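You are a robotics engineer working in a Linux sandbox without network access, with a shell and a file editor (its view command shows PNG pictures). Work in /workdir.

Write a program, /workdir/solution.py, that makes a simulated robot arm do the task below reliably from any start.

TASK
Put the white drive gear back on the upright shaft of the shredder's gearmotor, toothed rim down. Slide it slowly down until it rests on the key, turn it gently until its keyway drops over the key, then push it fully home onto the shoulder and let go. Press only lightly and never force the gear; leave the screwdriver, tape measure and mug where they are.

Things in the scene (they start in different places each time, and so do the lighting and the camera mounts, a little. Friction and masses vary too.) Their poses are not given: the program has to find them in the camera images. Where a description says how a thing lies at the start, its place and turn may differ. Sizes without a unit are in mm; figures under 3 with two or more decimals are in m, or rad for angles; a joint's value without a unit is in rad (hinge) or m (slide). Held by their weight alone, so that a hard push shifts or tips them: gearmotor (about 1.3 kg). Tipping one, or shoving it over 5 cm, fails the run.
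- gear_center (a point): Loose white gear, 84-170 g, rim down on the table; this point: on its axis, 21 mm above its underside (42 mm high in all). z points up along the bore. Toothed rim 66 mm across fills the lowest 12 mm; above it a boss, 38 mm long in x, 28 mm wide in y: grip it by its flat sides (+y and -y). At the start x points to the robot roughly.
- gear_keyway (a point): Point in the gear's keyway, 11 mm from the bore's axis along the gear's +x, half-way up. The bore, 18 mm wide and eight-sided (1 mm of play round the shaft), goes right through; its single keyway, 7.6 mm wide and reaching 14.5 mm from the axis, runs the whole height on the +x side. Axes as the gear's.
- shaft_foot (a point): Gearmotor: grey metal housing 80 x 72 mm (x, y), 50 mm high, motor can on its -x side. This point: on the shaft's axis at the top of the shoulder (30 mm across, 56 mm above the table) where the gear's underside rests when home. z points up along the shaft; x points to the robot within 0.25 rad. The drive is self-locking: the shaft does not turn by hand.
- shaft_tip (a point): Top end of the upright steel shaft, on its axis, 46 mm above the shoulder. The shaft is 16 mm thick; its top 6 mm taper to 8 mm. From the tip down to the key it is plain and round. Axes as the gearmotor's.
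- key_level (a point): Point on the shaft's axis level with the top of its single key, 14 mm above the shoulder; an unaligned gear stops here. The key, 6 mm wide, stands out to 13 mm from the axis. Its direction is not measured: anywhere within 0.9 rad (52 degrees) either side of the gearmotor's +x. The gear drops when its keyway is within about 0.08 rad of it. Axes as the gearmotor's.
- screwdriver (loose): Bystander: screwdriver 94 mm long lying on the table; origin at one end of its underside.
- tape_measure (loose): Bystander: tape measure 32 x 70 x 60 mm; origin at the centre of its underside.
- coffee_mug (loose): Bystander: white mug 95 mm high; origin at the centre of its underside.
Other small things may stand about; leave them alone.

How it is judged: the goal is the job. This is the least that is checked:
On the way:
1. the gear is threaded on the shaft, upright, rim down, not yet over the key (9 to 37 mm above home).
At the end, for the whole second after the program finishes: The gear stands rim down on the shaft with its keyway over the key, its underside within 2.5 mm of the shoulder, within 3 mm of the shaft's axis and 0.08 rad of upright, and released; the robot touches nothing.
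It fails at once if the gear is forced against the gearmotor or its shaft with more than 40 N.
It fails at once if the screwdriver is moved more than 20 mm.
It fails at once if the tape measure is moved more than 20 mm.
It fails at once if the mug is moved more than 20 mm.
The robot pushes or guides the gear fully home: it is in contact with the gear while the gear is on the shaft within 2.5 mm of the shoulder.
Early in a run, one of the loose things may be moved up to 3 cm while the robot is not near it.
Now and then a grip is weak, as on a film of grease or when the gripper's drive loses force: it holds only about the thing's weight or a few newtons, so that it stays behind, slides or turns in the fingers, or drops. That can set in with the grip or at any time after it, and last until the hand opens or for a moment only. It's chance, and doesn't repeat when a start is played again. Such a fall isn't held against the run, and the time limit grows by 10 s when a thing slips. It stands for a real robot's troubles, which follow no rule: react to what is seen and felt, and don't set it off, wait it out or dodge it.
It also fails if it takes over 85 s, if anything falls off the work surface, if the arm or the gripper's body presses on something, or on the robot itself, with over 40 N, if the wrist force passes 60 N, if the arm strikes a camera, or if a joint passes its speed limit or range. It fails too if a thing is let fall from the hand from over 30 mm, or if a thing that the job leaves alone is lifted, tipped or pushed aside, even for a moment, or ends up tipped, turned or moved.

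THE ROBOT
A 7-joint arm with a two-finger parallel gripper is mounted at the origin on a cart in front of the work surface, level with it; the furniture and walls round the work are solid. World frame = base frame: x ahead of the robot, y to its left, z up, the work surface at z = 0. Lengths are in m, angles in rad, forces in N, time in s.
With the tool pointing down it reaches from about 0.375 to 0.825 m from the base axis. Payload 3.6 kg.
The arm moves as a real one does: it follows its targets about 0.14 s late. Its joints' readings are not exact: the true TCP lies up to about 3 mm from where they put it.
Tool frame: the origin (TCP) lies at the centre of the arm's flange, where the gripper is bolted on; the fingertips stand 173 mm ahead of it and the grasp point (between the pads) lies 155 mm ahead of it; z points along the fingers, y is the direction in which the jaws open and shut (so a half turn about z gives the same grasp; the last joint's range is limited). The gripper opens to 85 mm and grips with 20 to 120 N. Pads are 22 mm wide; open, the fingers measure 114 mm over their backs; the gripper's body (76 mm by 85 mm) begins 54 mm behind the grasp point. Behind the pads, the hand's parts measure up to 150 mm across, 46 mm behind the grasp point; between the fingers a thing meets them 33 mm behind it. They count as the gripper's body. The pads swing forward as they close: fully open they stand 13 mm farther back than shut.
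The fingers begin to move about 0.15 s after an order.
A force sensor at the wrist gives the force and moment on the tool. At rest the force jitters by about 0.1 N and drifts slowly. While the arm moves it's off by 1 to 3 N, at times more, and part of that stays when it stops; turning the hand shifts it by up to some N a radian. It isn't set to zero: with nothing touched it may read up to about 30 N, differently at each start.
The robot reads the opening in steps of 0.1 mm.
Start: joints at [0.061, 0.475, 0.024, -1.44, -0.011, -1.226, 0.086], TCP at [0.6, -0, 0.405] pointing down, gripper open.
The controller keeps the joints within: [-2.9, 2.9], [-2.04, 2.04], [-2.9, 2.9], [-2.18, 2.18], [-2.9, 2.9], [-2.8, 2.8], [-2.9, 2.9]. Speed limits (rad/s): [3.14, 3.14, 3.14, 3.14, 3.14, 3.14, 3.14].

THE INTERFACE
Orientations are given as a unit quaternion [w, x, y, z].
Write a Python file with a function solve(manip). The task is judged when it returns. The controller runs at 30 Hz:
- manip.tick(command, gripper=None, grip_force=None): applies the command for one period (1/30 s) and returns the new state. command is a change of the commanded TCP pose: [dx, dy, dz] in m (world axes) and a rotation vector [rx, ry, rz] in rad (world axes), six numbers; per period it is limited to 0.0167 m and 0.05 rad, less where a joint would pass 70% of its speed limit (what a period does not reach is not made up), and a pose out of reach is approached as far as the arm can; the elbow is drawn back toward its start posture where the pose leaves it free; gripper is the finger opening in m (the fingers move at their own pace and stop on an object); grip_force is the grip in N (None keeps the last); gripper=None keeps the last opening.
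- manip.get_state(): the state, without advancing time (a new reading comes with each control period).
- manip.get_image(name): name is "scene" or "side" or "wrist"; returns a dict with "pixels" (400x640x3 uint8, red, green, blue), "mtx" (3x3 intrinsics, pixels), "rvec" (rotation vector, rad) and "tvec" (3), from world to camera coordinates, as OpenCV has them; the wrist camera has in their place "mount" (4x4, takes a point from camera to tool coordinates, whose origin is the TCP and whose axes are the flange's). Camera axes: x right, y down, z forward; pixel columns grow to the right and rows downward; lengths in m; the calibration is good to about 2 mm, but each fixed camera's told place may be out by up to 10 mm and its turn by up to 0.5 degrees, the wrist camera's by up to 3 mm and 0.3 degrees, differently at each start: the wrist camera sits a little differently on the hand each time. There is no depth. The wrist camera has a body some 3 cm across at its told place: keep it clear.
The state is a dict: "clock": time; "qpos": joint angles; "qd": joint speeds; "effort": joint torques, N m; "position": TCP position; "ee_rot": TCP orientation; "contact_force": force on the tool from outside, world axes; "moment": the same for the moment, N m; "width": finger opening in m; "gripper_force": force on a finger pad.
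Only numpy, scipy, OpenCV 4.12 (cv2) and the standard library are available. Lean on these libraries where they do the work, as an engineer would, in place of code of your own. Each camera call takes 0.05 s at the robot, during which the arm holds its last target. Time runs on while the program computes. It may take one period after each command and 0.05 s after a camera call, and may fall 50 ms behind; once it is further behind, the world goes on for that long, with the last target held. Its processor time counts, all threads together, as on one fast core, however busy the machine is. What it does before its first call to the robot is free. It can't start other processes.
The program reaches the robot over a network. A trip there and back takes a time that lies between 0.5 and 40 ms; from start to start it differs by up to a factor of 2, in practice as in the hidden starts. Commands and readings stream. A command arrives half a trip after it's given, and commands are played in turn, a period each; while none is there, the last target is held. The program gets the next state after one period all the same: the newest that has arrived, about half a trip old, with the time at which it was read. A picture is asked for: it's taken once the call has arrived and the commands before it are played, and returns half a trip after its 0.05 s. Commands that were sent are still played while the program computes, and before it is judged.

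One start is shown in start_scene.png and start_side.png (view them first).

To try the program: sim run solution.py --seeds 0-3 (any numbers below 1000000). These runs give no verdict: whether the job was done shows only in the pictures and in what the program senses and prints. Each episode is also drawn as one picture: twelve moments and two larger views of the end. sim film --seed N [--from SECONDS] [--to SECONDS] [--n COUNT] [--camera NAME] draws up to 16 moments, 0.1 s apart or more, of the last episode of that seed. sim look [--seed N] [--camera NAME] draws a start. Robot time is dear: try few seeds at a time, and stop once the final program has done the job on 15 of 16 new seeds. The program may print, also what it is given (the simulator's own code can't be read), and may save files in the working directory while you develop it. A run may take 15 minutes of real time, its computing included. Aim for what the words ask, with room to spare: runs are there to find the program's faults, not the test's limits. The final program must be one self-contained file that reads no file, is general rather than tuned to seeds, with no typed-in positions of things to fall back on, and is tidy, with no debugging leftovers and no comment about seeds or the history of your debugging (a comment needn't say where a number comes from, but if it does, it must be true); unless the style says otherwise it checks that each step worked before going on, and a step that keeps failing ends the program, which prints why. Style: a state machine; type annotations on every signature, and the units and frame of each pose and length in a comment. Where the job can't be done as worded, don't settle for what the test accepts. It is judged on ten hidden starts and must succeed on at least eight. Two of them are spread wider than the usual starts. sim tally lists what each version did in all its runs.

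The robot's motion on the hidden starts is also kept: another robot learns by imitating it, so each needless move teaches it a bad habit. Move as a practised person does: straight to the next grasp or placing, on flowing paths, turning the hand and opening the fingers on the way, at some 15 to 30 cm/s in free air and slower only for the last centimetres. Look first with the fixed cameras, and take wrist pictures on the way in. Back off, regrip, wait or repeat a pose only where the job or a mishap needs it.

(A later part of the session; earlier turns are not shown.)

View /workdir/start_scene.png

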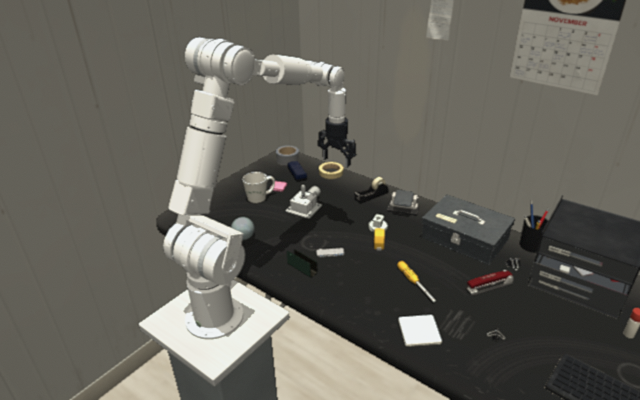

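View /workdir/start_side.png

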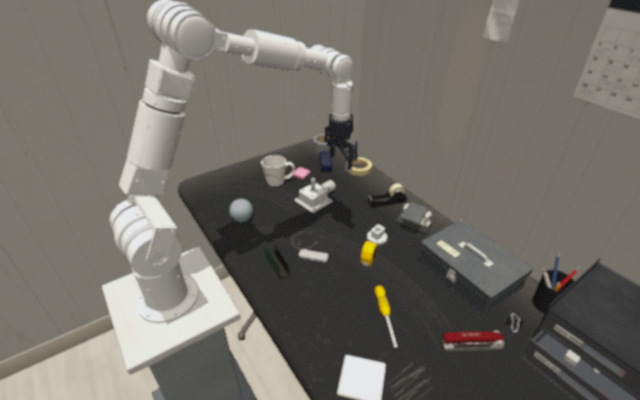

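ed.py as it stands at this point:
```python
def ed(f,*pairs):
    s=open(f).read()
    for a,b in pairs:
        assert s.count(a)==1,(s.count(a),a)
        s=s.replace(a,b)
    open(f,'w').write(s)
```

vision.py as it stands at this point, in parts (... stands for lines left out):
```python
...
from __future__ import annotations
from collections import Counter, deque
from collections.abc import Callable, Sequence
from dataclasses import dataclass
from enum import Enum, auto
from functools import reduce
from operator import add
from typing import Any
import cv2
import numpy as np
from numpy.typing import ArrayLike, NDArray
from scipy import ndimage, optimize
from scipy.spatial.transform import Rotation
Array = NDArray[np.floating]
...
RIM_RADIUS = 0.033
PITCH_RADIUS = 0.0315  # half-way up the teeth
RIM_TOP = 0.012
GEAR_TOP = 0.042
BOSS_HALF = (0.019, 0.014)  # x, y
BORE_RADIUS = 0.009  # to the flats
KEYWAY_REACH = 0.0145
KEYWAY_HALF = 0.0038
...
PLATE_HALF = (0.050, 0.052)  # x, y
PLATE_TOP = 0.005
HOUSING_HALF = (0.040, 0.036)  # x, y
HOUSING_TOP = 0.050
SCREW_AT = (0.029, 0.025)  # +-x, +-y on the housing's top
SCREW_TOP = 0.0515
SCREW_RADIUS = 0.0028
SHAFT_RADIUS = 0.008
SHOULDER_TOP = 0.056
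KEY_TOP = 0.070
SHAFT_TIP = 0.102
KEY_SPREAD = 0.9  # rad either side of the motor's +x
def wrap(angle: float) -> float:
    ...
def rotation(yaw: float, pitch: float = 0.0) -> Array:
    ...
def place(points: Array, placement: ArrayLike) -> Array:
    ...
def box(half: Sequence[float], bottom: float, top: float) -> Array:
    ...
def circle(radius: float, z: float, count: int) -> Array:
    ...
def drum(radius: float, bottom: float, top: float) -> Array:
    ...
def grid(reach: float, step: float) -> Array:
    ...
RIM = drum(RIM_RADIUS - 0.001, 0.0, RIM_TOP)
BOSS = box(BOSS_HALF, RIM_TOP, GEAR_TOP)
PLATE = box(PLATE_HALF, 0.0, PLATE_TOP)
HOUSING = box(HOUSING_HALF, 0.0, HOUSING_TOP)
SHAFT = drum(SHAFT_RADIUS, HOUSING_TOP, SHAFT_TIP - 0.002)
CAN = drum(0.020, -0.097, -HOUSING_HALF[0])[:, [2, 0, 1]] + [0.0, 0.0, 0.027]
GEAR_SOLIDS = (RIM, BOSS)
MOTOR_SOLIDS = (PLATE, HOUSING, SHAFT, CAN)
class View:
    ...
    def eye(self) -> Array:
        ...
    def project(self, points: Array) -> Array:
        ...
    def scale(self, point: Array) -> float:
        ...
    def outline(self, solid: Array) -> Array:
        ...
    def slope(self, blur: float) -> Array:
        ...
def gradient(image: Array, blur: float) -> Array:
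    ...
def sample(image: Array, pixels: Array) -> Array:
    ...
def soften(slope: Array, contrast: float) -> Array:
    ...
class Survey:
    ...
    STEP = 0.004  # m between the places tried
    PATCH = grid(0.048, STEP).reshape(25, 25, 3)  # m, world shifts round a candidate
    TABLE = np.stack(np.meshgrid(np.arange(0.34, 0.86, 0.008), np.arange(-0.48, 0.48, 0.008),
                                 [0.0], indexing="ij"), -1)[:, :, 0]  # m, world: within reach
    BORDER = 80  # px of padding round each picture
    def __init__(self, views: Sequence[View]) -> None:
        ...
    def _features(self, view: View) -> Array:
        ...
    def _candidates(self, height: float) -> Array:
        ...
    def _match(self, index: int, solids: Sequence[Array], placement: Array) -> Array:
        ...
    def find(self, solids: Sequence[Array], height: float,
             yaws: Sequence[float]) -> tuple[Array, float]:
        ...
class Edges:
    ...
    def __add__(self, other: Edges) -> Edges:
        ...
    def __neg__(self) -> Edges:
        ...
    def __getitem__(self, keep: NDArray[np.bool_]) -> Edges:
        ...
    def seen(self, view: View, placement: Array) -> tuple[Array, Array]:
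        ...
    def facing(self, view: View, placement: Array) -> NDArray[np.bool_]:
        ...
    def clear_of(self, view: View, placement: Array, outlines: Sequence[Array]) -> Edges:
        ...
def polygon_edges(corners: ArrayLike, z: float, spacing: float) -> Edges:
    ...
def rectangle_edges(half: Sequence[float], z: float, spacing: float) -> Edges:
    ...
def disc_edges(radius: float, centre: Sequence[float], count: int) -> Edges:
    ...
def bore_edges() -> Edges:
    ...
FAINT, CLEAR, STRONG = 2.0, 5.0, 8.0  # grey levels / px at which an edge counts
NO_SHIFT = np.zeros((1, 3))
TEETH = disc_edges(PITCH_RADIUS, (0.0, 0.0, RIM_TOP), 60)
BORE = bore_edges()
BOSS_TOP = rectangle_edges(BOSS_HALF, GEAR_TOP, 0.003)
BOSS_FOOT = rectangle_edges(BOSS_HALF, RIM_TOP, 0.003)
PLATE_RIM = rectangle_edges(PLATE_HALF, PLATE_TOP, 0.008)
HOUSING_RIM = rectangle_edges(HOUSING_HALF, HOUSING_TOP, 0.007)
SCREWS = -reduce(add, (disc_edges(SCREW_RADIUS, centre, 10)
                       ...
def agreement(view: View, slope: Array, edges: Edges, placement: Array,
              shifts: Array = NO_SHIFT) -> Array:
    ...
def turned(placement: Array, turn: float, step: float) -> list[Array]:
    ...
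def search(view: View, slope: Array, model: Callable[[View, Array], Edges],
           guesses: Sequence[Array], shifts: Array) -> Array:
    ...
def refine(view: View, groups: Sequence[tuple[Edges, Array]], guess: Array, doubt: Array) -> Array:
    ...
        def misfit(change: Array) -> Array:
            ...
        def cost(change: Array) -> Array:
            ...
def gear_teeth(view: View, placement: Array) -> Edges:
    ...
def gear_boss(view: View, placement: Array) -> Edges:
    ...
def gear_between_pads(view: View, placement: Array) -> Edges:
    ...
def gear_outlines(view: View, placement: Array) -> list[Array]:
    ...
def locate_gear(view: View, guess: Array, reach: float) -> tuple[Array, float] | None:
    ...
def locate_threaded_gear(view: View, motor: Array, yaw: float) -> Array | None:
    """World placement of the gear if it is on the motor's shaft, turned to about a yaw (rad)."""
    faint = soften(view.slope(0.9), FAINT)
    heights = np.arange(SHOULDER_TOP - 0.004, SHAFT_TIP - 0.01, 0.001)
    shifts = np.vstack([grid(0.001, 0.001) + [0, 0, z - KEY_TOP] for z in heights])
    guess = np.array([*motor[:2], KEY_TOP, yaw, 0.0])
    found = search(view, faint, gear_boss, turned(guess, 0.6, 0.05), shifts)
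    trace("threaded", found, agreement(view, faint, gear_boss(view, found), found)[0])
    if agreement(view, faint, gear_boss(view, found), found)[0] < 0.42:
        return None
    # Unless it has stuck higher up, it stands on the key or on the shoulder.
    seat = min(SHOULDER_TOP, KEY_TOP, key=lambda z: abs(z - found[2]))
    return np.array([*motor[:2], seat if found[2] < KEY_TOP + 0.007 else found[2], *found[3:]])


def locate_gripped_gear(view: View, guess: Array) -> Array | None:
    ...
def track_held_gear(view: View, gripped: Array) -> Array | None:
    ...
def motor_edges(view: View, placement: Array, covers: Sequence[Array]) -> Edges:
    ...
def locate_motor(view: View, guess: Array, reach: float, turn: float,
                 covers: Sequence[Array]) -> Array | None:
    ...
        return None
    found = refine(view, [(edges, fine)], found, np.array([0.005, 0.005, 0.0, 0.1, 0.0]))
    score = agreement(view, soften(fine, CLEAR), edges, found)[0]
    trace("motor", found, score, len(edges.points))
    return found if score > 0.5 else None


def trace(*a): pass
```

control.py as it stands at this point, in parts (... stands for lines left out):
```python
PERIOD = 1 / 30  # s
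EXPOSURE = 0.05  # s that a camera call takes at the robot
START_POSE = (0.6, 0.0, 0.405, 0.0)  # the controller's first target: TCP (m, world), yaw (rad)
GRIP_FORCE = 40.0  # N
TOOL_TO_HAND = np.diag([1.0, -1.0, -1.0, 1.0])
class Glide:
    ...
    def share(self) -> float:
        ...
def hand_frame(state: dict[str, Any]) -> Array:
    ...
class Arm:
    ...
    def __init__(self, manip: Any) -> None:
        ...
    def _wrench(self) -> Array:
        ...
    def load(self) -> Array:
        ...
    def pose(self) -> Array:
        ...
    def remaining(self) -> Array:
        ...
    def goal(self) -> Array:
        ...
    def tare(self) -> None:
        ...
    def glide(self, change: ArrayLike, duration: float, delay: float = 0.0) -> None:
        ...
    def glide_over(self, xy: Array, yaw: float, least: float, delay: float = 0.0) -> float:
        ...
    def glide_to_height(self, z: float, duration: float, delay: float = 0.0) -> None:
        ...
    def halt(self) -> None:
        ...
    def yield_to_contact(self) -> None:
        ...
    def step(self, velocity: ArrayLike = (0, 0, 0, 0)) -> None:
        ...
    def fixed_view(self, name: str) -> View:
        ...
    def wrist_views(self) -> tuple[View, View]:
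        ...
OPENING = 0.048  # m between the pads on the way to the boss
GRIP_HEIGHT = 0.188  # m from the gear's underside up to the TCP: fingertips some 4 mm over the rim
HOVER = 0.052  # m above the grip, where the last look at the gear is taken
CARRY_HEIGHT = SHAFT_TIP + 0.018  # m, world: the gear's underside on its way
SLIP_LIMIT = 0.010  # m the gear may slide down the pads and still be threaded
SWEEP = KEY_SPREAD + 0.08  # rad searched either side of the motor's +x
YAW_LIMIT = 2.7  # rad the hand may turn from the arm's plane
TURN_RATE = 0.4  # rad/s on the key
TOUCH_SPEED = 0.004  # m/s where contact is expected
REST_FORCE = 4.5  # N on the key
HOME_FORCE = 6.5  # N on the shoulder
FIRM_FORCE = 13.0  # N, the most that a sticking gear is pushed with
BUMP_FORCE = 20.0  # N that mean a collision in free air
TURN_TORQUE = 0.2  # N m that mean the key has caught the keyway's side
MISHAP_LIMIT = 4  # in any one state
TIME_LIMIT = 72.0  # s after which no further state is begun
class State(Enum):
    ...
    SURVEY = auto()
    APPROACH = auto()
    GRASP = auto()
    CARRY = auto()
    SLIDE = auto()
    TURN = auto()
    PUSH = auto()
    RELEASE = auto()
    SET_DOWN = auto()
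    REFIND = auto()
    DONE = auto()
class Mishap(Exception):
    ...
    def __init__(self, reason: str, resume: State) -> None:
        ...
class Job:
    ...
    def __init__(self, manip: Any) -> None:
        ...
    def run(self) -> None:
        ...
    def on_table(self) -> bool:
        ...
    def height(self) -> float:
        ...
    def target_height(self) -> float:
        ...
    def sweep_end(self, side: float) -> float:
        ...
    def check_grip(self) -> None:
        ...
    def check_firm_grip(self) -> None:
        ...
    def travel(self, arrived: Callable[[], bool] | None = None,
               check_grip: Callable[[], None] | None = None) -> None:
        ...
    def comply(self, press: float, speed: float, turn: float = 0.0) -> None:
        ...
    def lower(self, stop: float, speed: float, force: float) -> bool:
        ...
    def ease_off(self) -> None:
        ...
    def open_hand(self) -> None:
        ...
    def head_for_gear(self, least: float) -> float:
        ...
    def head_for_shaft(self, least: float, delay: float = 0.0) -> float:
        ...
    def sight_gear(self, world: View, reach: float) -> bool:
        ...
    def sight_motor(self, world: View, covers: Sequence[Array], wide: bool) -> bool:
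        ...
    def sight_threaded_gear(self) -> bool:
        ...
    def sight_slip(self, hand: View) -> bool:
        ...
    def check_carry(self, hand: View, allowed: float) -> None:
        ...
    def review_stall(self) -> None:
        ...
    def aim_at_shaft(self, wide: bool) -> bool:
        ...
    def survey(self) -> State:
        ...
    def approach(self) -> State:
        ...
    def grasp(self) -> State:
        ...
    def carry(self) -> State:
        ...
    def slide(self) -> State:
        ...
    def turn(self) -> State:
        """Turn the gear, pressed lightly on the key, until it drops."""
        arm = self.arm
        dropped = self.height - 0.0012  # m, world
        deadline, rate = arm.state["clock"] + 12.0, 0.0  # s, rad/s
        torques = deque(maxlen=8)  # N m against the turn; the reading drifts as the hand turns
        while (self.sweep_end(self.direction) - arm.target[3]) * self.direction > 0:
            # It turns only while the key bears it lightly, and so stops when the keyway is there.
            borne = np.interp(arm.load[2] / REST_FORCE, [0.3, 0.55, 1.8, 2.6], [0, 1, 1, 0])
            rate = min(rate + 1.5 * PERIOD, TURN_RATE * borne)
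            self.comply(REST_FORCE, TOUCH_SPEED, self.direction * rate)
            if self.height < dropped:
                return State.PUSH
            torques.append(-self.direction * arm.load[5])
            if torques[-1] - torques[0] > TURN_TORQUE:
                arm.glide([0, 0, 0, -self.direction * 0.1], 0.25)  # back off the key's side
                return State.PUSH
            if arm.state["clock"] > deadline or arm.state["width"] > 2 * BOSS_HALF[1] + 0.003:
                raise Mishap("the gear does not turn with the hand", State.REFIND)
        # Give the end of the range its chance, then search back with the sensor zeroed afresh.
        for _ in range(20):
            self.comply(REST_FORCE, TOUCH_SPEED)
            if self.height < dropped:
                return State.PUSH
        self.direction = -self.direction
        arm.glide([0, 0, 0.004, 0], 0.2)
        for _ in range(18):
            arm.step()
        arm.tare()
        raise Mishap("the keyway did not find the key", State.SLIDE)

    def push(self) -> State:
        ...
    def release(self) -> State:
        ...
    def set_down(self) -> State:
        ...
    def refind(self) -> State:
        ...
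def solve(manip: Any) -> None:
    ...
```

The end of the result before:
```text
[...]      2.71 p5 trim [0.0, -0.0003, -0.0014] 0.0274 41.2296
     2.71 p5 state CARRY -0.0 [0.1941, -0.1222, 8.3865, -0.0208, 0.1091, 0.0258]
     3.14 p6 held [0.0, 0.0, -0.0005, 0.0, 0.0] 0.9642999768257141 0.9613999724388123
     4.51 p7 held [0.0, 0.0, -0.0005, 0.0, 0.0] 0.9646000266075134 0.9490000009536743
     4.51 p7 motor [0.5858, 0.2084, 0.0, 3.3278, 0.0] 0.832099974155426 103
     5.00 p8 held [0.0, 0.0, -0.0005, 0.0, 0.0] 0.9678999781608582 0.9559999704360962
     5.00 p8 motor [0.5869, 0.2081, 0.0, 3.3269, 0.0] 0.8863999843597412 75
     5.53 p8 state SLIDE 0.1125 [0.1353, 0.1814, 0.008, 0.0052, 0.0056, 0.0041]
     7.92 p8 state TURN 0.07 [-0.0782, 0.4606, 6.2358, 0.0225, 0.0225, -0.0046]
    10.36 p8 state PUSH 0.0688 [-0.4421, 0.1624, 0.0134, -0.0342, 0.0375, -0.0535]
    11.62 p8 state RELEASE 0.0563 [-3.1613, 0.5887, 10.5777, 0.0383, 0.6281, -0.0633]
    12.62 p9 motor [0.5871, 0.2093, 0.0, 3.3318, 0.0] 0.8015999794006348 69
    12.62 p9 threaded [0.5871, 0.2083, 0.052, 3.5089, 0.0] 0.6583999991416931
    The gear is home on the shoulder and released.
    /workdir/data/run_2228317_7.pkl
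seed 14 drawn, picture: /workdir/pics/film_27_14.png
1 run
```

```bash
cd /workdir; python3 - <<'E'
from ed import ed
ed('vision.py',('''    # Unless it has stuck higher up, it stands on the key or on the shoulder.
    seat = min(SHOULDER_TOP, KEY_TOP, key=lambda z: abs(z - found[2]))
''','''    # Unless it has stuck higher up, it stands on the key or the shoulder. The fit reads a bit low.
    seat = min(SHOULDER_TOP, KEY_TOP, key=lambda z: abs(z - 0.0015 - found[2]))
'''))
ed('control.py',("        torques = deque(","        torques: deque[float] = deque("))
E
cat > build.sh <<'E'
cat vision.py control.py | grep -v '^ *trace(' | python3 -c "
import sys;s=sys.stdin.read();open('solution.py','w').write(s.replace('\n\ndef trace(*a): pass\n',''))"
E
sh build.sh; grep -n trace solution.py; awk 'length>100{print FILENAME": "FNR}' solution.py; wc -l solution.py; sed -n '/^# The arm/,$p' solution.py
```

```text
solution.py: 778
solution.py: 989
1080 solution.py
# The arm
# ---------------------------------------------------------------------------------------------

PERIOD = 1 / 30  # s
EXPOSURE = 0.05  # s that a camera call takes at the robot
START_POSE = (0.6, 0.0, 0.405, 0.0)  # the controller's first target: TCP (m, world), yaw (rad)
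GRIP_FORCE = 40.0  # N
TOOL_TO_HAND = np.diag([1.0, -1.0, -1.0, 1.0])


@dataclass
class Glide:
    """A minimum-jerk change of the target. Glides add up, so they blend into one path."""

    change: Array  # x, y, z (m, world), yaw (rad)
    duration: float  # s
    elapsed: float  # s; negative while it waits to begin

    @property
    def share(self) -> float:
        """How much of the change has been made (0 to 1)."""
        u = min(max(self.elapsed / self.duration, 0.0), 1.0)
        return u ** 3 * (10 - 15 * u + 6 * u * u)


def hand_frame(state: dict[str, Any]) -> Array:
    """4x4 that takes a point (m) from the hand frame to the world."""
    tool = np.eye(4)
    tool[:3, :3] = Rotation.from_quat(state["ee_rot"], scalar_first=True).as_matrix()
    tool[:3, 3] = state["position"]
    return tool @ TOOL_TO_HAND


class Arm:
    """Moves the downward-pointing hand. A pose is [x, y, z (m, TCP in the world), yaw (rad)]."""

    def __init__(self, manip: Any) -> None:
        self.manip = manip
        self.state: dict[str, Any] = manip.get_state()
        self.target = np.array(START_POSE)
        self.glides: list[Glide] = []
        self.opening: float | None = None  # m
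        self.camera_trim = np.zeros(3)  # m, hand frame: correction to the told mount
        self.readings = deque([self._wrench()], maxlen=6)
        self.zero = self._wrench()

    def _wrench(self) -> Array:
        return np.concatenate([self.state["contact_force"], self.state["moment"]])

    @property
    def load(self) -> Array:
        """Force (N) and moment (N m) on the tool since the last tare, world axes."""
        return self.readings[-1] - self.zero

    @property
    def pose(self) -> Array:
        """The measured pose."""
        frame = hand_frame(self.state)
        return np.append(frame[:3, 3], np.arctan2(frame[1, 0], frame[0, 0]))

    @property
    def remaining(self) -> Array:
        """What the glides have yet to add to the target."""
        return sum((glide.change * (1 - glide.share) for glide in self.glides), np.zeros(4))

    @property
    def goal(self) -> Array:
        """The pose at which the glides will end."""
        return self.target + self.remaining

    def tare(self) -> None:
        """Take the latest readings as no load."""
        self.zero = np.median(self.readings, axis=0)

    def glide(self, change: ArrayLike, duration: float, delay: float = 0.0) -> None:
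        """Add a change of pose, made over a duration (s) after a delay (s)."""
        self.glides.append(Glide(np.array(change, float), duration, -delay))

    def glide_over(self, xy: Array, yaw: float, least: float, delay: float = 0.0) -> float:
        """Head for a level place (m, world) and yaw (rad); returns the time (s) it takes."""
        change = np.array([*xy, self.goal[2], yaw]) - self.goal
        distance = np.linalg.norm(change[:2])
        duration = max(least, 2.8 * np.sqrt(distance), 4.6 * distance, 1.35 * abs(change[3]))
        self.glide(change, duration, delay)
        return duration

    def glide_to_height(self, z: float, duration: float, delay: float = 0.0) -> None:
        """Head for a TCP height (m, world)."""
        self.glide([0, 0, z - self.goal[2], 0], duration, delay)

    def halt(self) -> None:
        """Drop the glides: the hand stops at its present target."""
        self.glides.clear()

    def yield_to_contact(self) -> None:
        """Stop, and bring the target back to where the hand is."""
        self.halt()
        self.glide(self.pose - self.target, 3 * PERIOD)
        while self.glides:
            self.step()

    def step(self, velocity: ArrayLike = (0, 0, 0, 0)) -> None:
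        """Play one period of the glides, plus a velocity (m/s, rad/s) of the pose."""
        change = self.remaining + np.multiply(velocity, PERIOD)
        for glide in self.glides:
            glide.elapsed += PERIOD
        self.glides = [glide for glide in self.glides if glide.elapsed < glide.duration]
        change -= self.remaining
        change[:3] *= min(1.0, 0.016 / (np.linalg.norm(change[:3]) + 1e-12))
        change[3] = np.clip(change[3], -0.049, 0.049)
        self.target += change
        self.state = self.manip.tick([*change[:3], 0.0, 0.0, change[3]], self.opening, GRIP_FORCE)
        self.readings.append(self._wrench())

    def fixed_view(self, name: str) -> View:
        """A fixed camera's picture, in the world frame."""
        image = self.manip.get_image(name)
        turn = Rotation.from_rotvec(np.ravel(image["rvec"])).as_matrix()
        return View(image["pixels"], np.array(image["mtx"]),
                    np.column_stack([turn, np.ravel(image["tvec"])]))

    def wrist_views(self) -> tuple[View, View]:
        """One wrist picture, in the world frame and in the hand frame."""
        before = self.manip.get_state()
        image = self.manip.get_image("wrist")
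        self.state = self.manip.get_state()
        share = 1 - EXPOSURE / max(self.state["clock"] - before["clock"], EXPOSURE)
        hand = (1 - share) * hand_frame(before) + share * hand_frame(self.state)
        mount = TOOL_TO_HAND @ image["mount"]
        mount[:3, 3] += self.camera_trim
        world, local = (View(image["pixels"], np.array(image["mtx"]), np.linalg.inv(camera)[:3])
                        for camera in (hand @ mount, mount))
        return world, local


# ---------------------------------------------------------------------------------------------
# The job
# ---------------------------------------------------------------------------------------------

OPENING = 0.048  # m between the pads on the way to the boss
GRIP_HEIGHT = 0.188  # m from the gear's underside up to the TCP: fingertips some 4 mm over the rim
HOVER = 0.052  # m above the grip, where the last look at the gear is taken
CARRY_HEIGHT = SHAFT_TIP + 0.018  # m, world: the gear's underside on its way
SLIP_LIMIT = 0.010  # m the gear may slide down the pads and still be threaded
SWEEP = KEY_SPREAD + 0.08  # rad searched either side of the motor's +x
YAW_LIMIT = 2.7  # rad the hand may turn from the arm's plane
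TURN_RATE = 0.4  # rad/s on the key
TOUCH_SPEED = 0.004  # m/s where contact is expected
REST_FORCE = 4.5  # N on the key
HOME_FORCE = 6.5  # N on the shoulder
FIRM_FORCE = 13.0  # N, the most that a sticking gear is pushed with
BUMP_FORCE = 20.0  # N that mean a collision in free air
TURN_TORQUE = 0.2  # N m that mean the key has caught the keyway's side
MISHAP_LIMIT = 4  # in any one state
TIME_LIMIT = 72.0  # s after which no further state is begun


class State(Enum):
    """The steps of the job, and the two that recover from a mishap."""

    SURVEY = auto()
    APPROACH = auto()
    GRASP = auto()
    CARRY = auto()
    SLIDE = auto()
    TURN = auto()
    PUSH = auto()
    RELEASE = auto()
    SET_DOWN = auto()
    REFIND = auto()
    DONE = auto()


class Mishap(Exception):
    """A step did not work; the job goes on in the given state."""

    def __init__(self, reason: str, resume: State) -> None:
        super().__init__(reason)
        self.resume = resume


class Job:
    """The state machine. Each state's method returns the next state or raises a Mishap."""

    def __init__(self, manip: Any) -> None:
        self.arm = Arm(manip)
        self.gear = np.array([0.0, 0.0, 0.0, np.pi, 0.0])  # world placement, where last stood
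        self.yaw_clarity = 0.0  # how clearly (up to 1) the gear's yaw was seen
        self.motor: Array | None = None  # world placement
        self.gripped = np.zeros(5)  # the gear's hand placement as it was gripped
        self.held = np.zeros(5)  # the same, after any slip
        self.height_trim = 0.0  # m: what touching the key showed the gear's height to be out by
        self.direction = 1.0  # of the turn on the key: +1 is anticlockwise from above

    def run(self) -> None:
        """Step through the states until the job is done or one of them keeps failing."""
        steps = {
            State.SURVEY: self.survey, State.APPROACH: self.approach, State.GRASP: self.grasp,
            State.CARRY: self.carry, State.SLIDE: self.slide, State.TURN: self.turn,
            State.PUSH: self.push, State.RELEASE: self.release,
            State.SET_DOWN: self.set_down, State.REFIND: self.refind,
        }
        mishaps: Counter[State] = Counter()
        state = State.SURVEY
        while state is not State.DONE:
            if self.arm.state["clock"] > TIME_LIMIT:
                print(f"Stopped before {state.name}: out of time.")
                return
            try:
                state = steps[state]()
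            except Mishap as mishap:
                self.arm.halt()
                mishaps[state] += 1
                if mishaps[state] >= MISHAP_LIMIT:
                    print(f"Stopped: {state.name} keeps failing: {mishap}.")
                    return
                print(f"{state.name}: {mishap}; going on with {mishap.resume.name}.")
                state = mishap.resume
        print("The gear is home on the shoulder and released.")

    # --- What the states share ---

    @property
    def on_table(self) -> bool:
        """Whether the gear last stood on the table rather than on the shaft."""
        return self.gear[2] < HOUSING_TOP

    @property
    def height(self) -> float:
        """The held gear's underside (m, world), as measured."""
        return self.arm.pose[2] + self.held[2] + self.height_trim

    @property
    def target_height(self) -> float:
        """The held gear's underside (m, world), as commanded."""
        return self.arm.target[2] + self.held[2] + self.height_trim

    def sweep_end(self, side: float) -> float:
        """The hand's yaw (rad) that puts the keyway at one end (+1 or -1) of the key's range."""
        return wrap(self.motor[3] - np.pi) + side * SWEEP

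    def check_grip(self) -> None:
        """The jaws close further once the boss has left them."""
        if self.arm.state["width"] < 2 * BOSS_HALF[1] - 0.004:
            raise Mishap("the gear left the fingers", State.REFIND)

    def check_firm_grip(self) -> None:
        """A gear held weakly is not carried on, unless the shaft is already there to catch it."""
        self.check_grip()
        away = np.linalg.norm(self.arm.target[:2] - self.motor[:2]) > 0.01
        if away and self.arm.state["gripper_force"] < GRIP_FORCE / 3:
            raise Mishap("the grip went weak", State.SET_DOWN)

    def travel(self, arrived: Callable[[], bool] | None = None,
               check_grip: Callable[[], None] | None = None) -> None:
        """Play the glides until they end or the hand has arrived, watching for bumps and drops."""
        arm = self.arm
        while arm.glides and not (arrived and arrived()):
            arm.step()
            if check_grip:
                check_grip()
            if np.linalg.norm(arm.load[:3]) > BUMP_FORCE:
                arm.yield_to_contact()
                raise Mishap("the hand met something",
                             State.SET_DOWN if check_grip else State.REFIND)

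    def comply(self, press: float, speed: float, turn: float = 0.0) -> None:
        """One period of sinking at up to a speed (m/s) to press with a force (N).

        The hand turns (rad/s) about the gear's axis and gives way to side loads.
        """
        arm = self.arm
        force = arm.load[:3]
        give = 0.001 * force[:2] * max(0.0, 1 - 1.5 / (np.linalg.norm(force[:2]) + 1e-9))
        orbit = -turn * (rotation(arm.target[3] + np.pi / 2) @ self.held[:3])[:2]
        sink = speed * np.clip(1 - force[2] / press, -2, 1)
        arm.step([*(give + orbit), -sink, turn])
        self.check_grip()

    def lower(self, stop: float, speed: float, force: float) -> bool:
        """Lower the gear until it meets a force (N); False if it passes the stop unmet.

        The stop is the height (m, world) near which it slows down from its speed (m/s).
        """
        arm, start = self.arm, self.arm.state["clock"]
        while self.target_height > stop - 0.007 and arm.state["clock"] < start + 8.0:
            if min(arm.readings[-1][2], arm.readings[-2][2]) - arm.zero[2] > force:
                # Take back the lead that the target has on the arm, or the force would go on rising.
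                arm.step([0, 0, max(0.0, arm.pose[2] - arm.target[2] + 0.0006) / PERIOD, 0])
                return True
            gap = abs(self.target_height - stop + 0.001)
            pace = np.clip(7 * (gap - 0.002), TOUCH_SPEED, speed)
            self.comply(2 * force, pace)
        return False

    def ease_off(self) -> None:
        """Back off until the gear is only resting."""
        for _ in range(15):
            if self.arm.load[2] < REST_FORCE:
                return
            self.comply(REST_FORCE / 2, TOUCH_SPEED)

    def open_hand(self) -> None:
        """Open the fingers, and wait until they are clear of the boss."""
        self.arm.opening = OPENING
        for _ in range(30):
            if self.arm.state["width"] > 2 * BOSS_HALF[1] + 0.006:
                return
            self.arm.step()
        raise Mishap("the fingers did not open", State.REFIND)

    def head_for_gear(self, least: float) -> float:
        """Steer the jaws over the boss's flats; returns the time (s) that takes."""
        bearing = np.arctan2(self.gear[1], self.gear[0])
        yaw = bearing + np.clip(wrap(self.gear[3] - np.pi - bearing), -YAW_LIMIT, YAW_LIMIT)
        return self.arm.glide_over(self.gear[:2], yaw, least)

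    def head_for_shaft(self, least: float, delay: float = 0.0) -> float:
        """Steer the bore over the shaft, turned for the search; returns the time (s) that takes."""
        yaw = self.sweep_end(-self.direction)
        xy = self.motor[:2] - (rotation(yaw) @ self.held[:3])[:2]
        return self.arm.glide_over(xy, yaw, least, delay)

    def sight_gear(self, world: View, reach: float) -> bool:
        """Update the gear on the table from a wrist view, if it is within reach (m)."""
        sighting = locate_gear(world, self.gear, reach)
        if sighting is None:
            return False
        found, clarity = sighting
        self.gear[:3] = found[:3]
        if clarity > min(self.yaw_clarity, 0.45):
            self.gear[3], self.yaw_clarity = found[3], clarity
        return True

    def sight_motor(self, world: View, covers: Sequence[Array], wide: bool) -> bool:
        """Update the motor from a wrist view, after a wide search or a close one."""
        reach, turn = (0.046, 0.3) if wide else (0.012, 0.12)  # m, rad
        found = locate_motor(world, self.motor, reach, turn, covers)
        if found is not None:
            self.motor = found
        return found is not None

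    def sight_threaded_gear(self) -> bool:
        """Update the motor, and the gear if a wrist picture shows it on the shaft."""
        world, yaw = self.arm.wrist_views()[0], self.arm.pose[3] + np.pi
        resting = np.array([*self.motor[:2], (SHOULDER_TOP + KEY_TOP) / 2, yaw, 0.0])
        self.sight_motor(world, gear_outlines(world, resting), wide=False)
        found = locate_threaded_gear(world, self.motor, yaw)
        if found is not None:
            self.gear = found
        return found is not None

    def sight_slip(self, hand: View) -> bool:
        """Update the gear's place in the hand; False if it is askew or out of sight."""
        found = track_held_gear(hand, self.gripped)
        if found is None or abs(found[4]) > 0.09:
            self.held = self.gripped - [0, 0, 0.02, 0, 0]  # as low as it can hang
            return False
        if abs(found[2] - self.held[2]) > 0.0025:
            self.held, self.height_trim = np.array([*self.gripped[:2], *found[2:4], 0.0]), 0.0
        return True

    def check_carry(self, hand: View, allowed: float) -> None:
        """The gear must hang upright, and have slid by no more than is allowed (m)."""
        if not self.sight_slip(hand) or self.gripped[2] - self.held[2] > allowed:
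            raise Mishap("the gear slipped in the fingers", State.SET_DOWN)

    def review_stall(self) -> None:
        """The gear has stopped at an unexpected height: see whether it has slid in the fingers."""
        self.ease_off()
        upright = self.sight_slip(self.arm.wrist_views()[1])
        if not upright or self.gripped[2] - self.held[2] > SLIP_LIMIT:
            highest = self.height if upright else self.arm.pose[2] + self.gripped[2]  # m, world
            threaded = highest < SHAFT_TIP - 0.008 or not self.on_table
            raise Mishap("the gear slipped in the fingers",
                         State.REFIND if threaded else State.SET_DOWN)

    def aim_at_shaft(self, wide: bool) -> bool:
        """Update the carried gear and the motor from one picture; False if the motor is unseen."""
        world, hand = self.arm.wrist_views()
        self.check_carry(hand, SLIP_LIMIT)
        self.arm.glide_to_height(CARRY_HEIGHT - self.held[2], 0.25)
        return self.sight_motor(world, gear_outlines(hand, self.held), wide)

    # --- The states ---

    def survey(self) -> State:
        """Find both parts with the fixed cameras."""
        survey = Survey([self.arm.fixed_view("scene"), self.arm.fixed_view("side")])
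        if self.motor is None:
            motor, score = survey.find(MOTOR_SOLIDS, 0.03, np.pi + np.array([-0.2, 0.0, 0.2]))
            if score < 0.55:
                raise Mishap("the gearmotor is not in sight", State.SURVEY)
            self.motor = motor
        gear, score = survey.find(GEAR_SOLIDS, 0.015, [self.gear[3]])
        if score < 0.68:
            raise Mishap("no gear is in sight, standing rim down on the table", State.SURVEY)
        self.gear = gear
        # The fingers may hide either part from here; the later pictures make up for that.
        world = self.arm.wrist_views()[0]
        self.sight_gear(world, 0.036)
        self.sight_motor(world, [], wide=True)
        return State.APPROACH

    def approach(self) -> State:
        """Swoop onto the boss, correcting the path from wrist pictures on the way."""
        arm = self.arm
        arm.tare()
        arm.opening = OPENING
        grip = self.gear[2] + GRIP_HEIGHT
        if arm.target[2] > grip + HOVER + 0.03 and self.on_table:
            arm.glide_to_height(grip + HOVER, self.head_for_gear(1.1) + 0.2)
            self.travel(lambda: arm.remaining[2] > -0.065)
            if self.sight_gear(arm.wrist_views()[0], 0.056):
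                self.head_for_gear(0.5)
            self.travel(lambda: np.linalg.norm(arm.remaining[:3]) < 0.008)
            if not self.sight_gear(arm.wrist_views()[0], 0.056):
                raise Mishap("the gear is not under the hand", State.REFIND)
        descent = 0.2 + 2.2 * np.sqrt(abs(arm.goal[2] - grip))  # s
        arm.glide_to_height(grip, descent, self.head_for_gear(0.25) - 0.25)
        self.travel()
        return State.GRASP

    def grasp(self) -> State:
        """Close on the boss and measure where the gear sits in the hand."""
        arm = self.arm
        arm.opening = 0.0
        widths = deque([1.0, arm.state["width"]], maxlen=3)  # m
        for _ in range(30):
            arm.step()
            widths.append(arm.state["width"])
            if widths[-1] < 2 * BOSS_HALF[1] + 0.002 and max(widths) - min(widths) < 0.0003:
                break
        if abs(widths[-1] - 2 * BOSS_HALF[1]) > 0.002:
            raise Mishap(f"the jaws closed to {widths[-1] * 1000:.0f} mm", State.REFIND)
        expected = np.array([0.0, 0.0, self.gear[2] - arm.pose[2], np.pi, 0.0])
        seen = locate_gripped_gear(arm.wrist_views()[1], expected)
        if seen is None:
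            raise Mishap("the gear does not sit square in the fingers", State.REFIND)
        if self.on_table:
            # The jaws centre the gear and the table sets its height: the rest is camera error.
            arm.camera_trim[1:] += (expected - seen)[1:3]
            seen[1:3] = expected[1:3]
            # Start the search from the end at which the camera looks ahead to the motor.
            ahead = (self.motor[:3] - self.gear[:3]) @ rotation(self.sweep_end(0.0))
            self.direction = -1.0 if ahead[1] > 0 else 1.0
        self.gripped, self.held, self.height_trim = seen, seen, 0.0
        return State.CARRY if self.on_table else State.SLIDE

    def carry(self) -> State:
        """Lift the gear and bring its bore over the shaft in one arc."""
        arm, watch = self.arm, self.check_firm_grip
        arm.glide_to_height(CARRY_HEIGHT - self.held[2], 0.85)
        self.head_for_shaft(1.0, delay=0.3)
        if self.height < 0.012:
            self.travel(lambda: self.height > 0.012, watch)
            self.check_carry(arm.wrist_views()[1], 0.0025)

        self.travel(lambda: np.linalg.norm(arm.remaining[:2]) < 0.06 and arm.remaining[2] < 0.005,
                    watch)
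        seen = self.aim_at_shaft(wide=True)
        self.head_for_shaft(0.45)
        self.travel(lambda: np.linalg.norm(arm.remaining[:2]) < 0.001, watch)
        if not self.aim_at_shaft(wide=not seen):
            raise Mishap("the gearmotor is not under the hand", State.CARRY)
        delay = self.head_for_shaft(0.3) - 0.25  # s
        arm.glide_to_height(SHAFT_TIP + 0.004 - self.held[2], 0.55, delay)
        self.travel(lambda: np.linalg.norm(arm.remaining[:3]) < 0.002, self.check_grip)
        arm.halt()
        arm.tare()
        return State.SLIDE

    def slide(self) -> State:
        """Slide the gear slowly down the shaft until it rests on the key."""
        if not self.lower(KEY_TOP, 0.022, 0.75 * REST_FORCE):
            return State.PUSH  # the keyway is over the key already
        if abs(self.height - KEY_TOP) > 0.004:
            self.review_stall()
        if self.height < KEY_TOP - 0.007:
            return State.PUSH
        if self.height < KEY_TOP + 0.004:
            self.height_trim += KEY_TOP - self.height
            return State.TURN
        # It drags on the taper or the shaft: creep on while the hand gives way sideways.
        if not self.lower(self.height, TOUCH_SPEED, FIRM_FORCE):
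            return State.SLIDE
        self.ease_off()
        if self.height > SHAFT_TIP - 0.007:
            raise Mishap("the bore missed the shaft", State.CARRY)
        if self.height < KEY_TOP + 0.004:
            return State.SLIDE
        raise Mishap("the gear sticks on the shaft", State.REFIND)

    def turn(self) -> State:
        """Turn the gear, pressed lightly on the key, until it drops."""
        arm = self.arm
        dropped = self.height - 0.0012  # m, world
        deadline, rate = arm.state["clock"] + 12.0, 0.0  # s, rad/s
        torques: deque[float] = deque(maxlen=8)  # N m against the turn; the reading drifts as the hand turns
        while (self.sweep_end(self.direction) - arm.target[3]) * self.direction > 0:
            # It turns only while the key bears it lightly, and so stops when the keyway is there.
            borne = np.interp(arm.load[2] / REST_FORCE, [0.3, 0.55, 1.8, 2.6], [0, 1, 1, 0])
            rate = min(rate + 1.5 * PERIOD, TURN_RATE * borne)
            self.comply(REST_FORCE, TOUCH_SPEED, self.direction * rate)
            if self.height < dropped:
                return State.PUSH
            torques.append(-self.direction * arm.load[5])
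            if torques[-1] - torques[0] > TURN_TORQUE:
                arm.glide([0, 0, 0, -self.direction * 0.1], 0.25)  # back off the key's side
                return State.PUSH
            if arm.state["clock"] > deadline or arm.state["width"] > 2 * BOSS_HALF[1] + 0.003:
                raise Mishap("the gear does not turn with the hand", State.REFIND)
        # Give the end of the range its chance, then search back with the sensor zeroed afresh.
        for _ in range(20):
            self.comply(REST_FORCE, TOUCH_SPEED)
            if self.height < dropped:
                return State.PUSH
        self.direction = -self.direction
        arm.glide([0, 0, 0.004, 0], 0.2)
        for _ in range(18):
            arm.step()
        arm.tare()
        raise Mishap("the keyway did not find the key", State.SLIDE)

    def push(self) -> State:
        """Push the gear down the key onto the shoulder."""
        for force in (HOME_FORCE, FIRM_FORCE):
            if not self.lower(SHOULDER_TOP, 0.018, force):
                raise Mishap("the gear met no shoulder", State.REFIND)
            if self.height < SHOULDER_TOP + 0.002:
                return State.RELEASE
            self.review_stall()
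            if self.height > KEY_TOP - 0.004:
                break
        if self.height < SHOULDER_TOP + 0.004:
            return State.RELEASE
        raise Mishap("the gear stopped short of the shoulder", State.TURN)

    def release(self) -> State:
        """Let go, rise clear, and see that the gear has stayed home."""
        self.open_hand()
        self.arm.glide([0, 0, 0.075, 0], 0.75)
        self.travel()
        if not self.sight_threaded_gear():
            print("The gear was felt to be home, but the last picture is too faint to confirm it.")
        elif self.gear[2] > SHOULDER_TOP:
            raise Mishap("the gear stands above the shoulder", State.APPROACH)
        return State.DONE

    def set_down(self) -> State:
        """Stand a badly held gear where it was picked up, to grip it afresh."""
        arm, delay = self.arm, 0.0
        if np.linalg.norm(arm.target[:2] - self.gear[:2]) > 0.03:
            arm.glide_to_height(max(arm.target[2], CARRY_HEIGHT - self.held[2]), 0.3)
            delay = arm.glide_over(self.gear[:2], arm.target[3], 0.6, 0.25) - 0.05
        else:
            arm.glide_over(self.gear[:2], arm.target[3], 0.2)
        above = max(0.0, arm.goal[2] + self.held[2] - 0.008)  # m to come down briskly
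        arm.glide([0, 0, -above, 0], 0.1 + 2.2 * np.sqrt(above), delay)
        self.travel(check_grip=self.check_grip)
        while arm.load[2] < HOME_FORCE and arm.target[2] > GRIP_HEIGHT + 0.001:
            arm.step([0, 0, -0.02, 0])
            self.check_grip()
        self.open_hand()
        self.gear[3] = arm.target[3] + np.pi
        return State.APPROACH

    def refind(self) -> State:
        """Open, rise for a view, and look for the gear on the shaft and on the table."""
        arm = self.arm
        self.open_hand()
        by_motor = np.linalg.norm(arm.target[:2] - self.motor[:2]) < 0.1
        view_height = GRIP_HEIGHT + HOVER + 0.015 + (KEY_TOP if by_motor else 0.0)  # m, world
        climb = max(0.0, view_height - arm.target[2])  # m
        arm.glide([0, 0, climb, 0], 0.2 + 2.0 * np.sqrt(climb))
        self.travel()
        if by_motor and self.sight_threaded_gear():
            return State.APPROACH
        self.gear = np.array([*arm.pose[:2], 0.0, arm.pose[3] + np.pi, 0.0])
        self.yaw_clarity = 0.0
        if self.sight_gear(arm.wrist_views()[0], 0.08):
            return State.APPROACH
        arm.glide_to_height(START_POSE[2], 0.8)
        self.travel()
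        return State.SURVEY


def solve(manip: Any) -> None:
    """Put the gear on the shaft."""
    Job(manip).run()
```

```bash
cd /workdir; python3 - <<'E'
from ed import ed
ed('control.py',
("        torques: deque[float] = deque(maxlen=8)  # N m against the turn; the reading drifts as the hand turns\n","        # The torque's reading drifts as the hand turns, so only a quick rise counts.\n        torques: deque[float] = deque(maxlen=8)  # N m against the turn\n"),
("# Take back the lead that the target has on the arm, or the force would go on rising.","# Take back the target's lead on the arm, or the force would go on rising."),
("# as low as it can hang","# to be safe, take it to hang low"),
('deque([1.0, arm.state["width"]], maxlen=3)','deque([arm.state["width"]], maxlen=3)'),
("        share = 1 - EXPOSURE","        # The picture is taken as the call's time at the robot begins, between the two readings.\n        share = 1 - EXPOSURE"),
("    def _wrench(self) -> Array:\n",'    def _wrench(self) -> Array:\n        """The raw force (N) and moment (N m), world axes."""\n'),
("        change[:3] *= min(1.0, 0.016","        # Stay within what the controller takes in a period, so that the target is kept track of.\n        change[:3] *= min(1.0, 0.016"),
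("        give = 0.001 * force[:2] * max(0.0, 1 - 1.5 / (np.linalg.norm(force[:2]) + 1e-9))\n","        excess = max(0.0, 1 - SIDE_FORCE / (np.linalg.norm(force[:2]) + 1e-9))\n        give = SIDE_GIVE * excess * force[:2]  # m/s, world\n"),
("@ self.held[:3])[:2]\n        sink = speed * np.clip(1 - force[2] / press, -2, 1)","@ self.held[:3])[:2]  # m/s, world\n        sink = speed * np.clip(1 - force[2] / press, -2, 1)  # m/s"),
("BUMP_FORCE = 20","SIDE_FORCE = 1.5  # N of side load that are put up with\nSIDE_GIVE = 0.001  # m/s for each N beyond that\nBUMP_FORCE = 20"),
("stop + 0.001)\n            pace = np.clip(7 * (gap - 0.002), TOUCH_SPEED, speed)","stop + 0.001)  # m\n            pace = np.clip(7 * (gap - 0.002), TOUCH_SPEED, speed)  # m/s"),
("        grip = self.gear[2] + GRIP_HEIGHT\n","        grip = self.gear[2] + GRIP_HEIGHT  # m, world: the TCP's height\n"),
("        expected = np.array([0.0, 0.0, self.gear[2] - arm.pose[2], np.pi, 0.0])","        expected = np.array([0.0, 0.0, self.gear[2] - arm.pose[2], np.pi, 0.0])  # hand placement"),
("@ self.held[:3])[:2]\n        return","@ self.held[:3])[:2]  # m, world: the TCP\n        return"),
("        distance = np.linalg.norm(change[:2])\n","        distance = np.linalg.norm(change[:2])  # m\n"),
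('''yaw (rad); returns the time (s) it takes."""\n        change''','''yaw (rad), after a delay (s).\n\n        Returns the time (s) it takes, which grows with the way from the least given.\n        """\n        change'''),
("self.target = np.array(START_POSE)","self.target = np.array(START_POSE)  # the commanded pose"),
)
E
sh build.sh; awk 'length>100{print FILENAME": "FNR}' solution.py; sed -n 1,30p solution.py;  sim run solution.py --seeds 100-107
```

```text
"""Put the drive gear back on the gearmotor's keyed shaft.

The fixed cameras find both parts, the wrist camera refines them on the way in, and the wrist
force guides the gear down the shaft, round to the key and home.

Units are m, rad, N and s throughout. Frames:
  world  the robot's base frame, z up, the table at z = 0
  gear   origin on the bore's axis at the underside, z up the bore, x toward the keyway
  motor  origin on the shaft's axis at the table, z up, the can toward -x
  hand   origin at the TCP, x as the tool's, z up the wrist (the tool frame turned over)
A "placement" is [x, y, z (m), yaw, pitch (rad)]: a part's frame in the world or the hand frame.
"""
from __future__ import annotations

from collections import Counter, deque
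from collections.abc import Callable, Sequence
from dataclasses import dataclass
from enum import Enum, auto
from functools import reduce
from operator import add
from typing import Any

import cv2
import numpy as np
from numpy.typing import ArrayLike, NDArray
from scipy import ndimage, optimize
from scipy.spatial.transform import Rotation

Array = NDArray[np.floating]

seed 100: ran (12.09 s, 0.1 s of it while the program computed)
  peaks (forces smoothed over 0.04 s; joint_speed as a share of its limit): {'wrist_N': 7.58, 'joint_speed': 0.23}
  printed:
    The gear is home on the shoulder and released.
seed 101: ran (14.56 s, 0.1 s of it while the program computed)
  peaks (forces smoothed over 0.04 s; joint_speed as a share of its limit): {'wrist_N': 24.49, 'joint_speed': 0.27}
  printed:
    The gear is home on the shoulder and released.
seed 102: ran (13.12 s, 0.14 s of it while the program computed)
  peaks (forces smoothed over 0.04 s; joint_speed as a share of its limit): {'wrist_N': 14.74, 'joint_speed': 0.43}
  printed:
    The gear is home on the shoulder and released.
seed 103: ran (13.35 s, 0.09 s of it while the program computed)
  peaks (forces smoothed over 0.04 s; joint_speed as a share of its limit): {'wrist_N': 10.03, 'joint_speed': 0.23}
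  printed:
    The gear is home on the shoulder and released.
seed 104: ran (14.83 s, 0.12 s of it while the program computed)
  peaks (forces smoothed over 0.04 s; joint_speed as a share of its limit): {'wrist_N': 23.84, 'joint_speed': 0.19}
  printed:
    The gear is home on the shoulder and released.
seed 105: ran (6.54 s, 0.07 s of it while the program computed)
  peaks (forces smoothed over 0.04 s; joint_speed as a share of its limit): {'wrist_N': 29.17, 'joint_speed': 0.19}
  printed:
    CARRY: the grip went weak; going on with SET_DOWN.
    APPROACH: the hand met something; going on with REFIND.
    REFIND: the hand met something; going on with REFIND.
    REFIND: the hand met something; going on with REFIND.
    REFIND: the hand met something; going on with REFIND.
    Stopped: REFIND keeps failing: the hand met something.
seed 106: ran (12.64 s, 0.12 s of it while the program computed)
  peaks (forces smoothed over 0.04 s; joint_speed as a share of its limit): {'wrist_N': 8.66, 'joint_speed': 0.2}
  printed:
    The gear is home on the shoulder and released.
seed 107: ran (15.12 s, 0.12 s of it while the program computed)
  peaks (forces smoothed over 0.04 s; joint_speed as a share of its limit): {'wrist_N': 17.51, 'joint_speed': 0.24}
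  printed:
    The gear is home on the shoulder and released.
seed 100 drawn, picture: /workdir/pics/film_35_100.png
seed 101 drawn, picture: /workdir/pics/film_35_101.png
seed 102 drawn, picture: /workdir/pics/film_35_102.png
seed 103 drawn, picture: /workdir/pics/film_35_103.png
seed 104 drawn, picture: /workdir/pics/film_35_104.png
seed 105 drawn, picture: /workdir/pics/film_35_105.png
seed 106 drawn, picture: /workdir/pics/film_35_106.png
seed 107 drawn, picture: /workdir/pics/film_35_107.png
8 run
```

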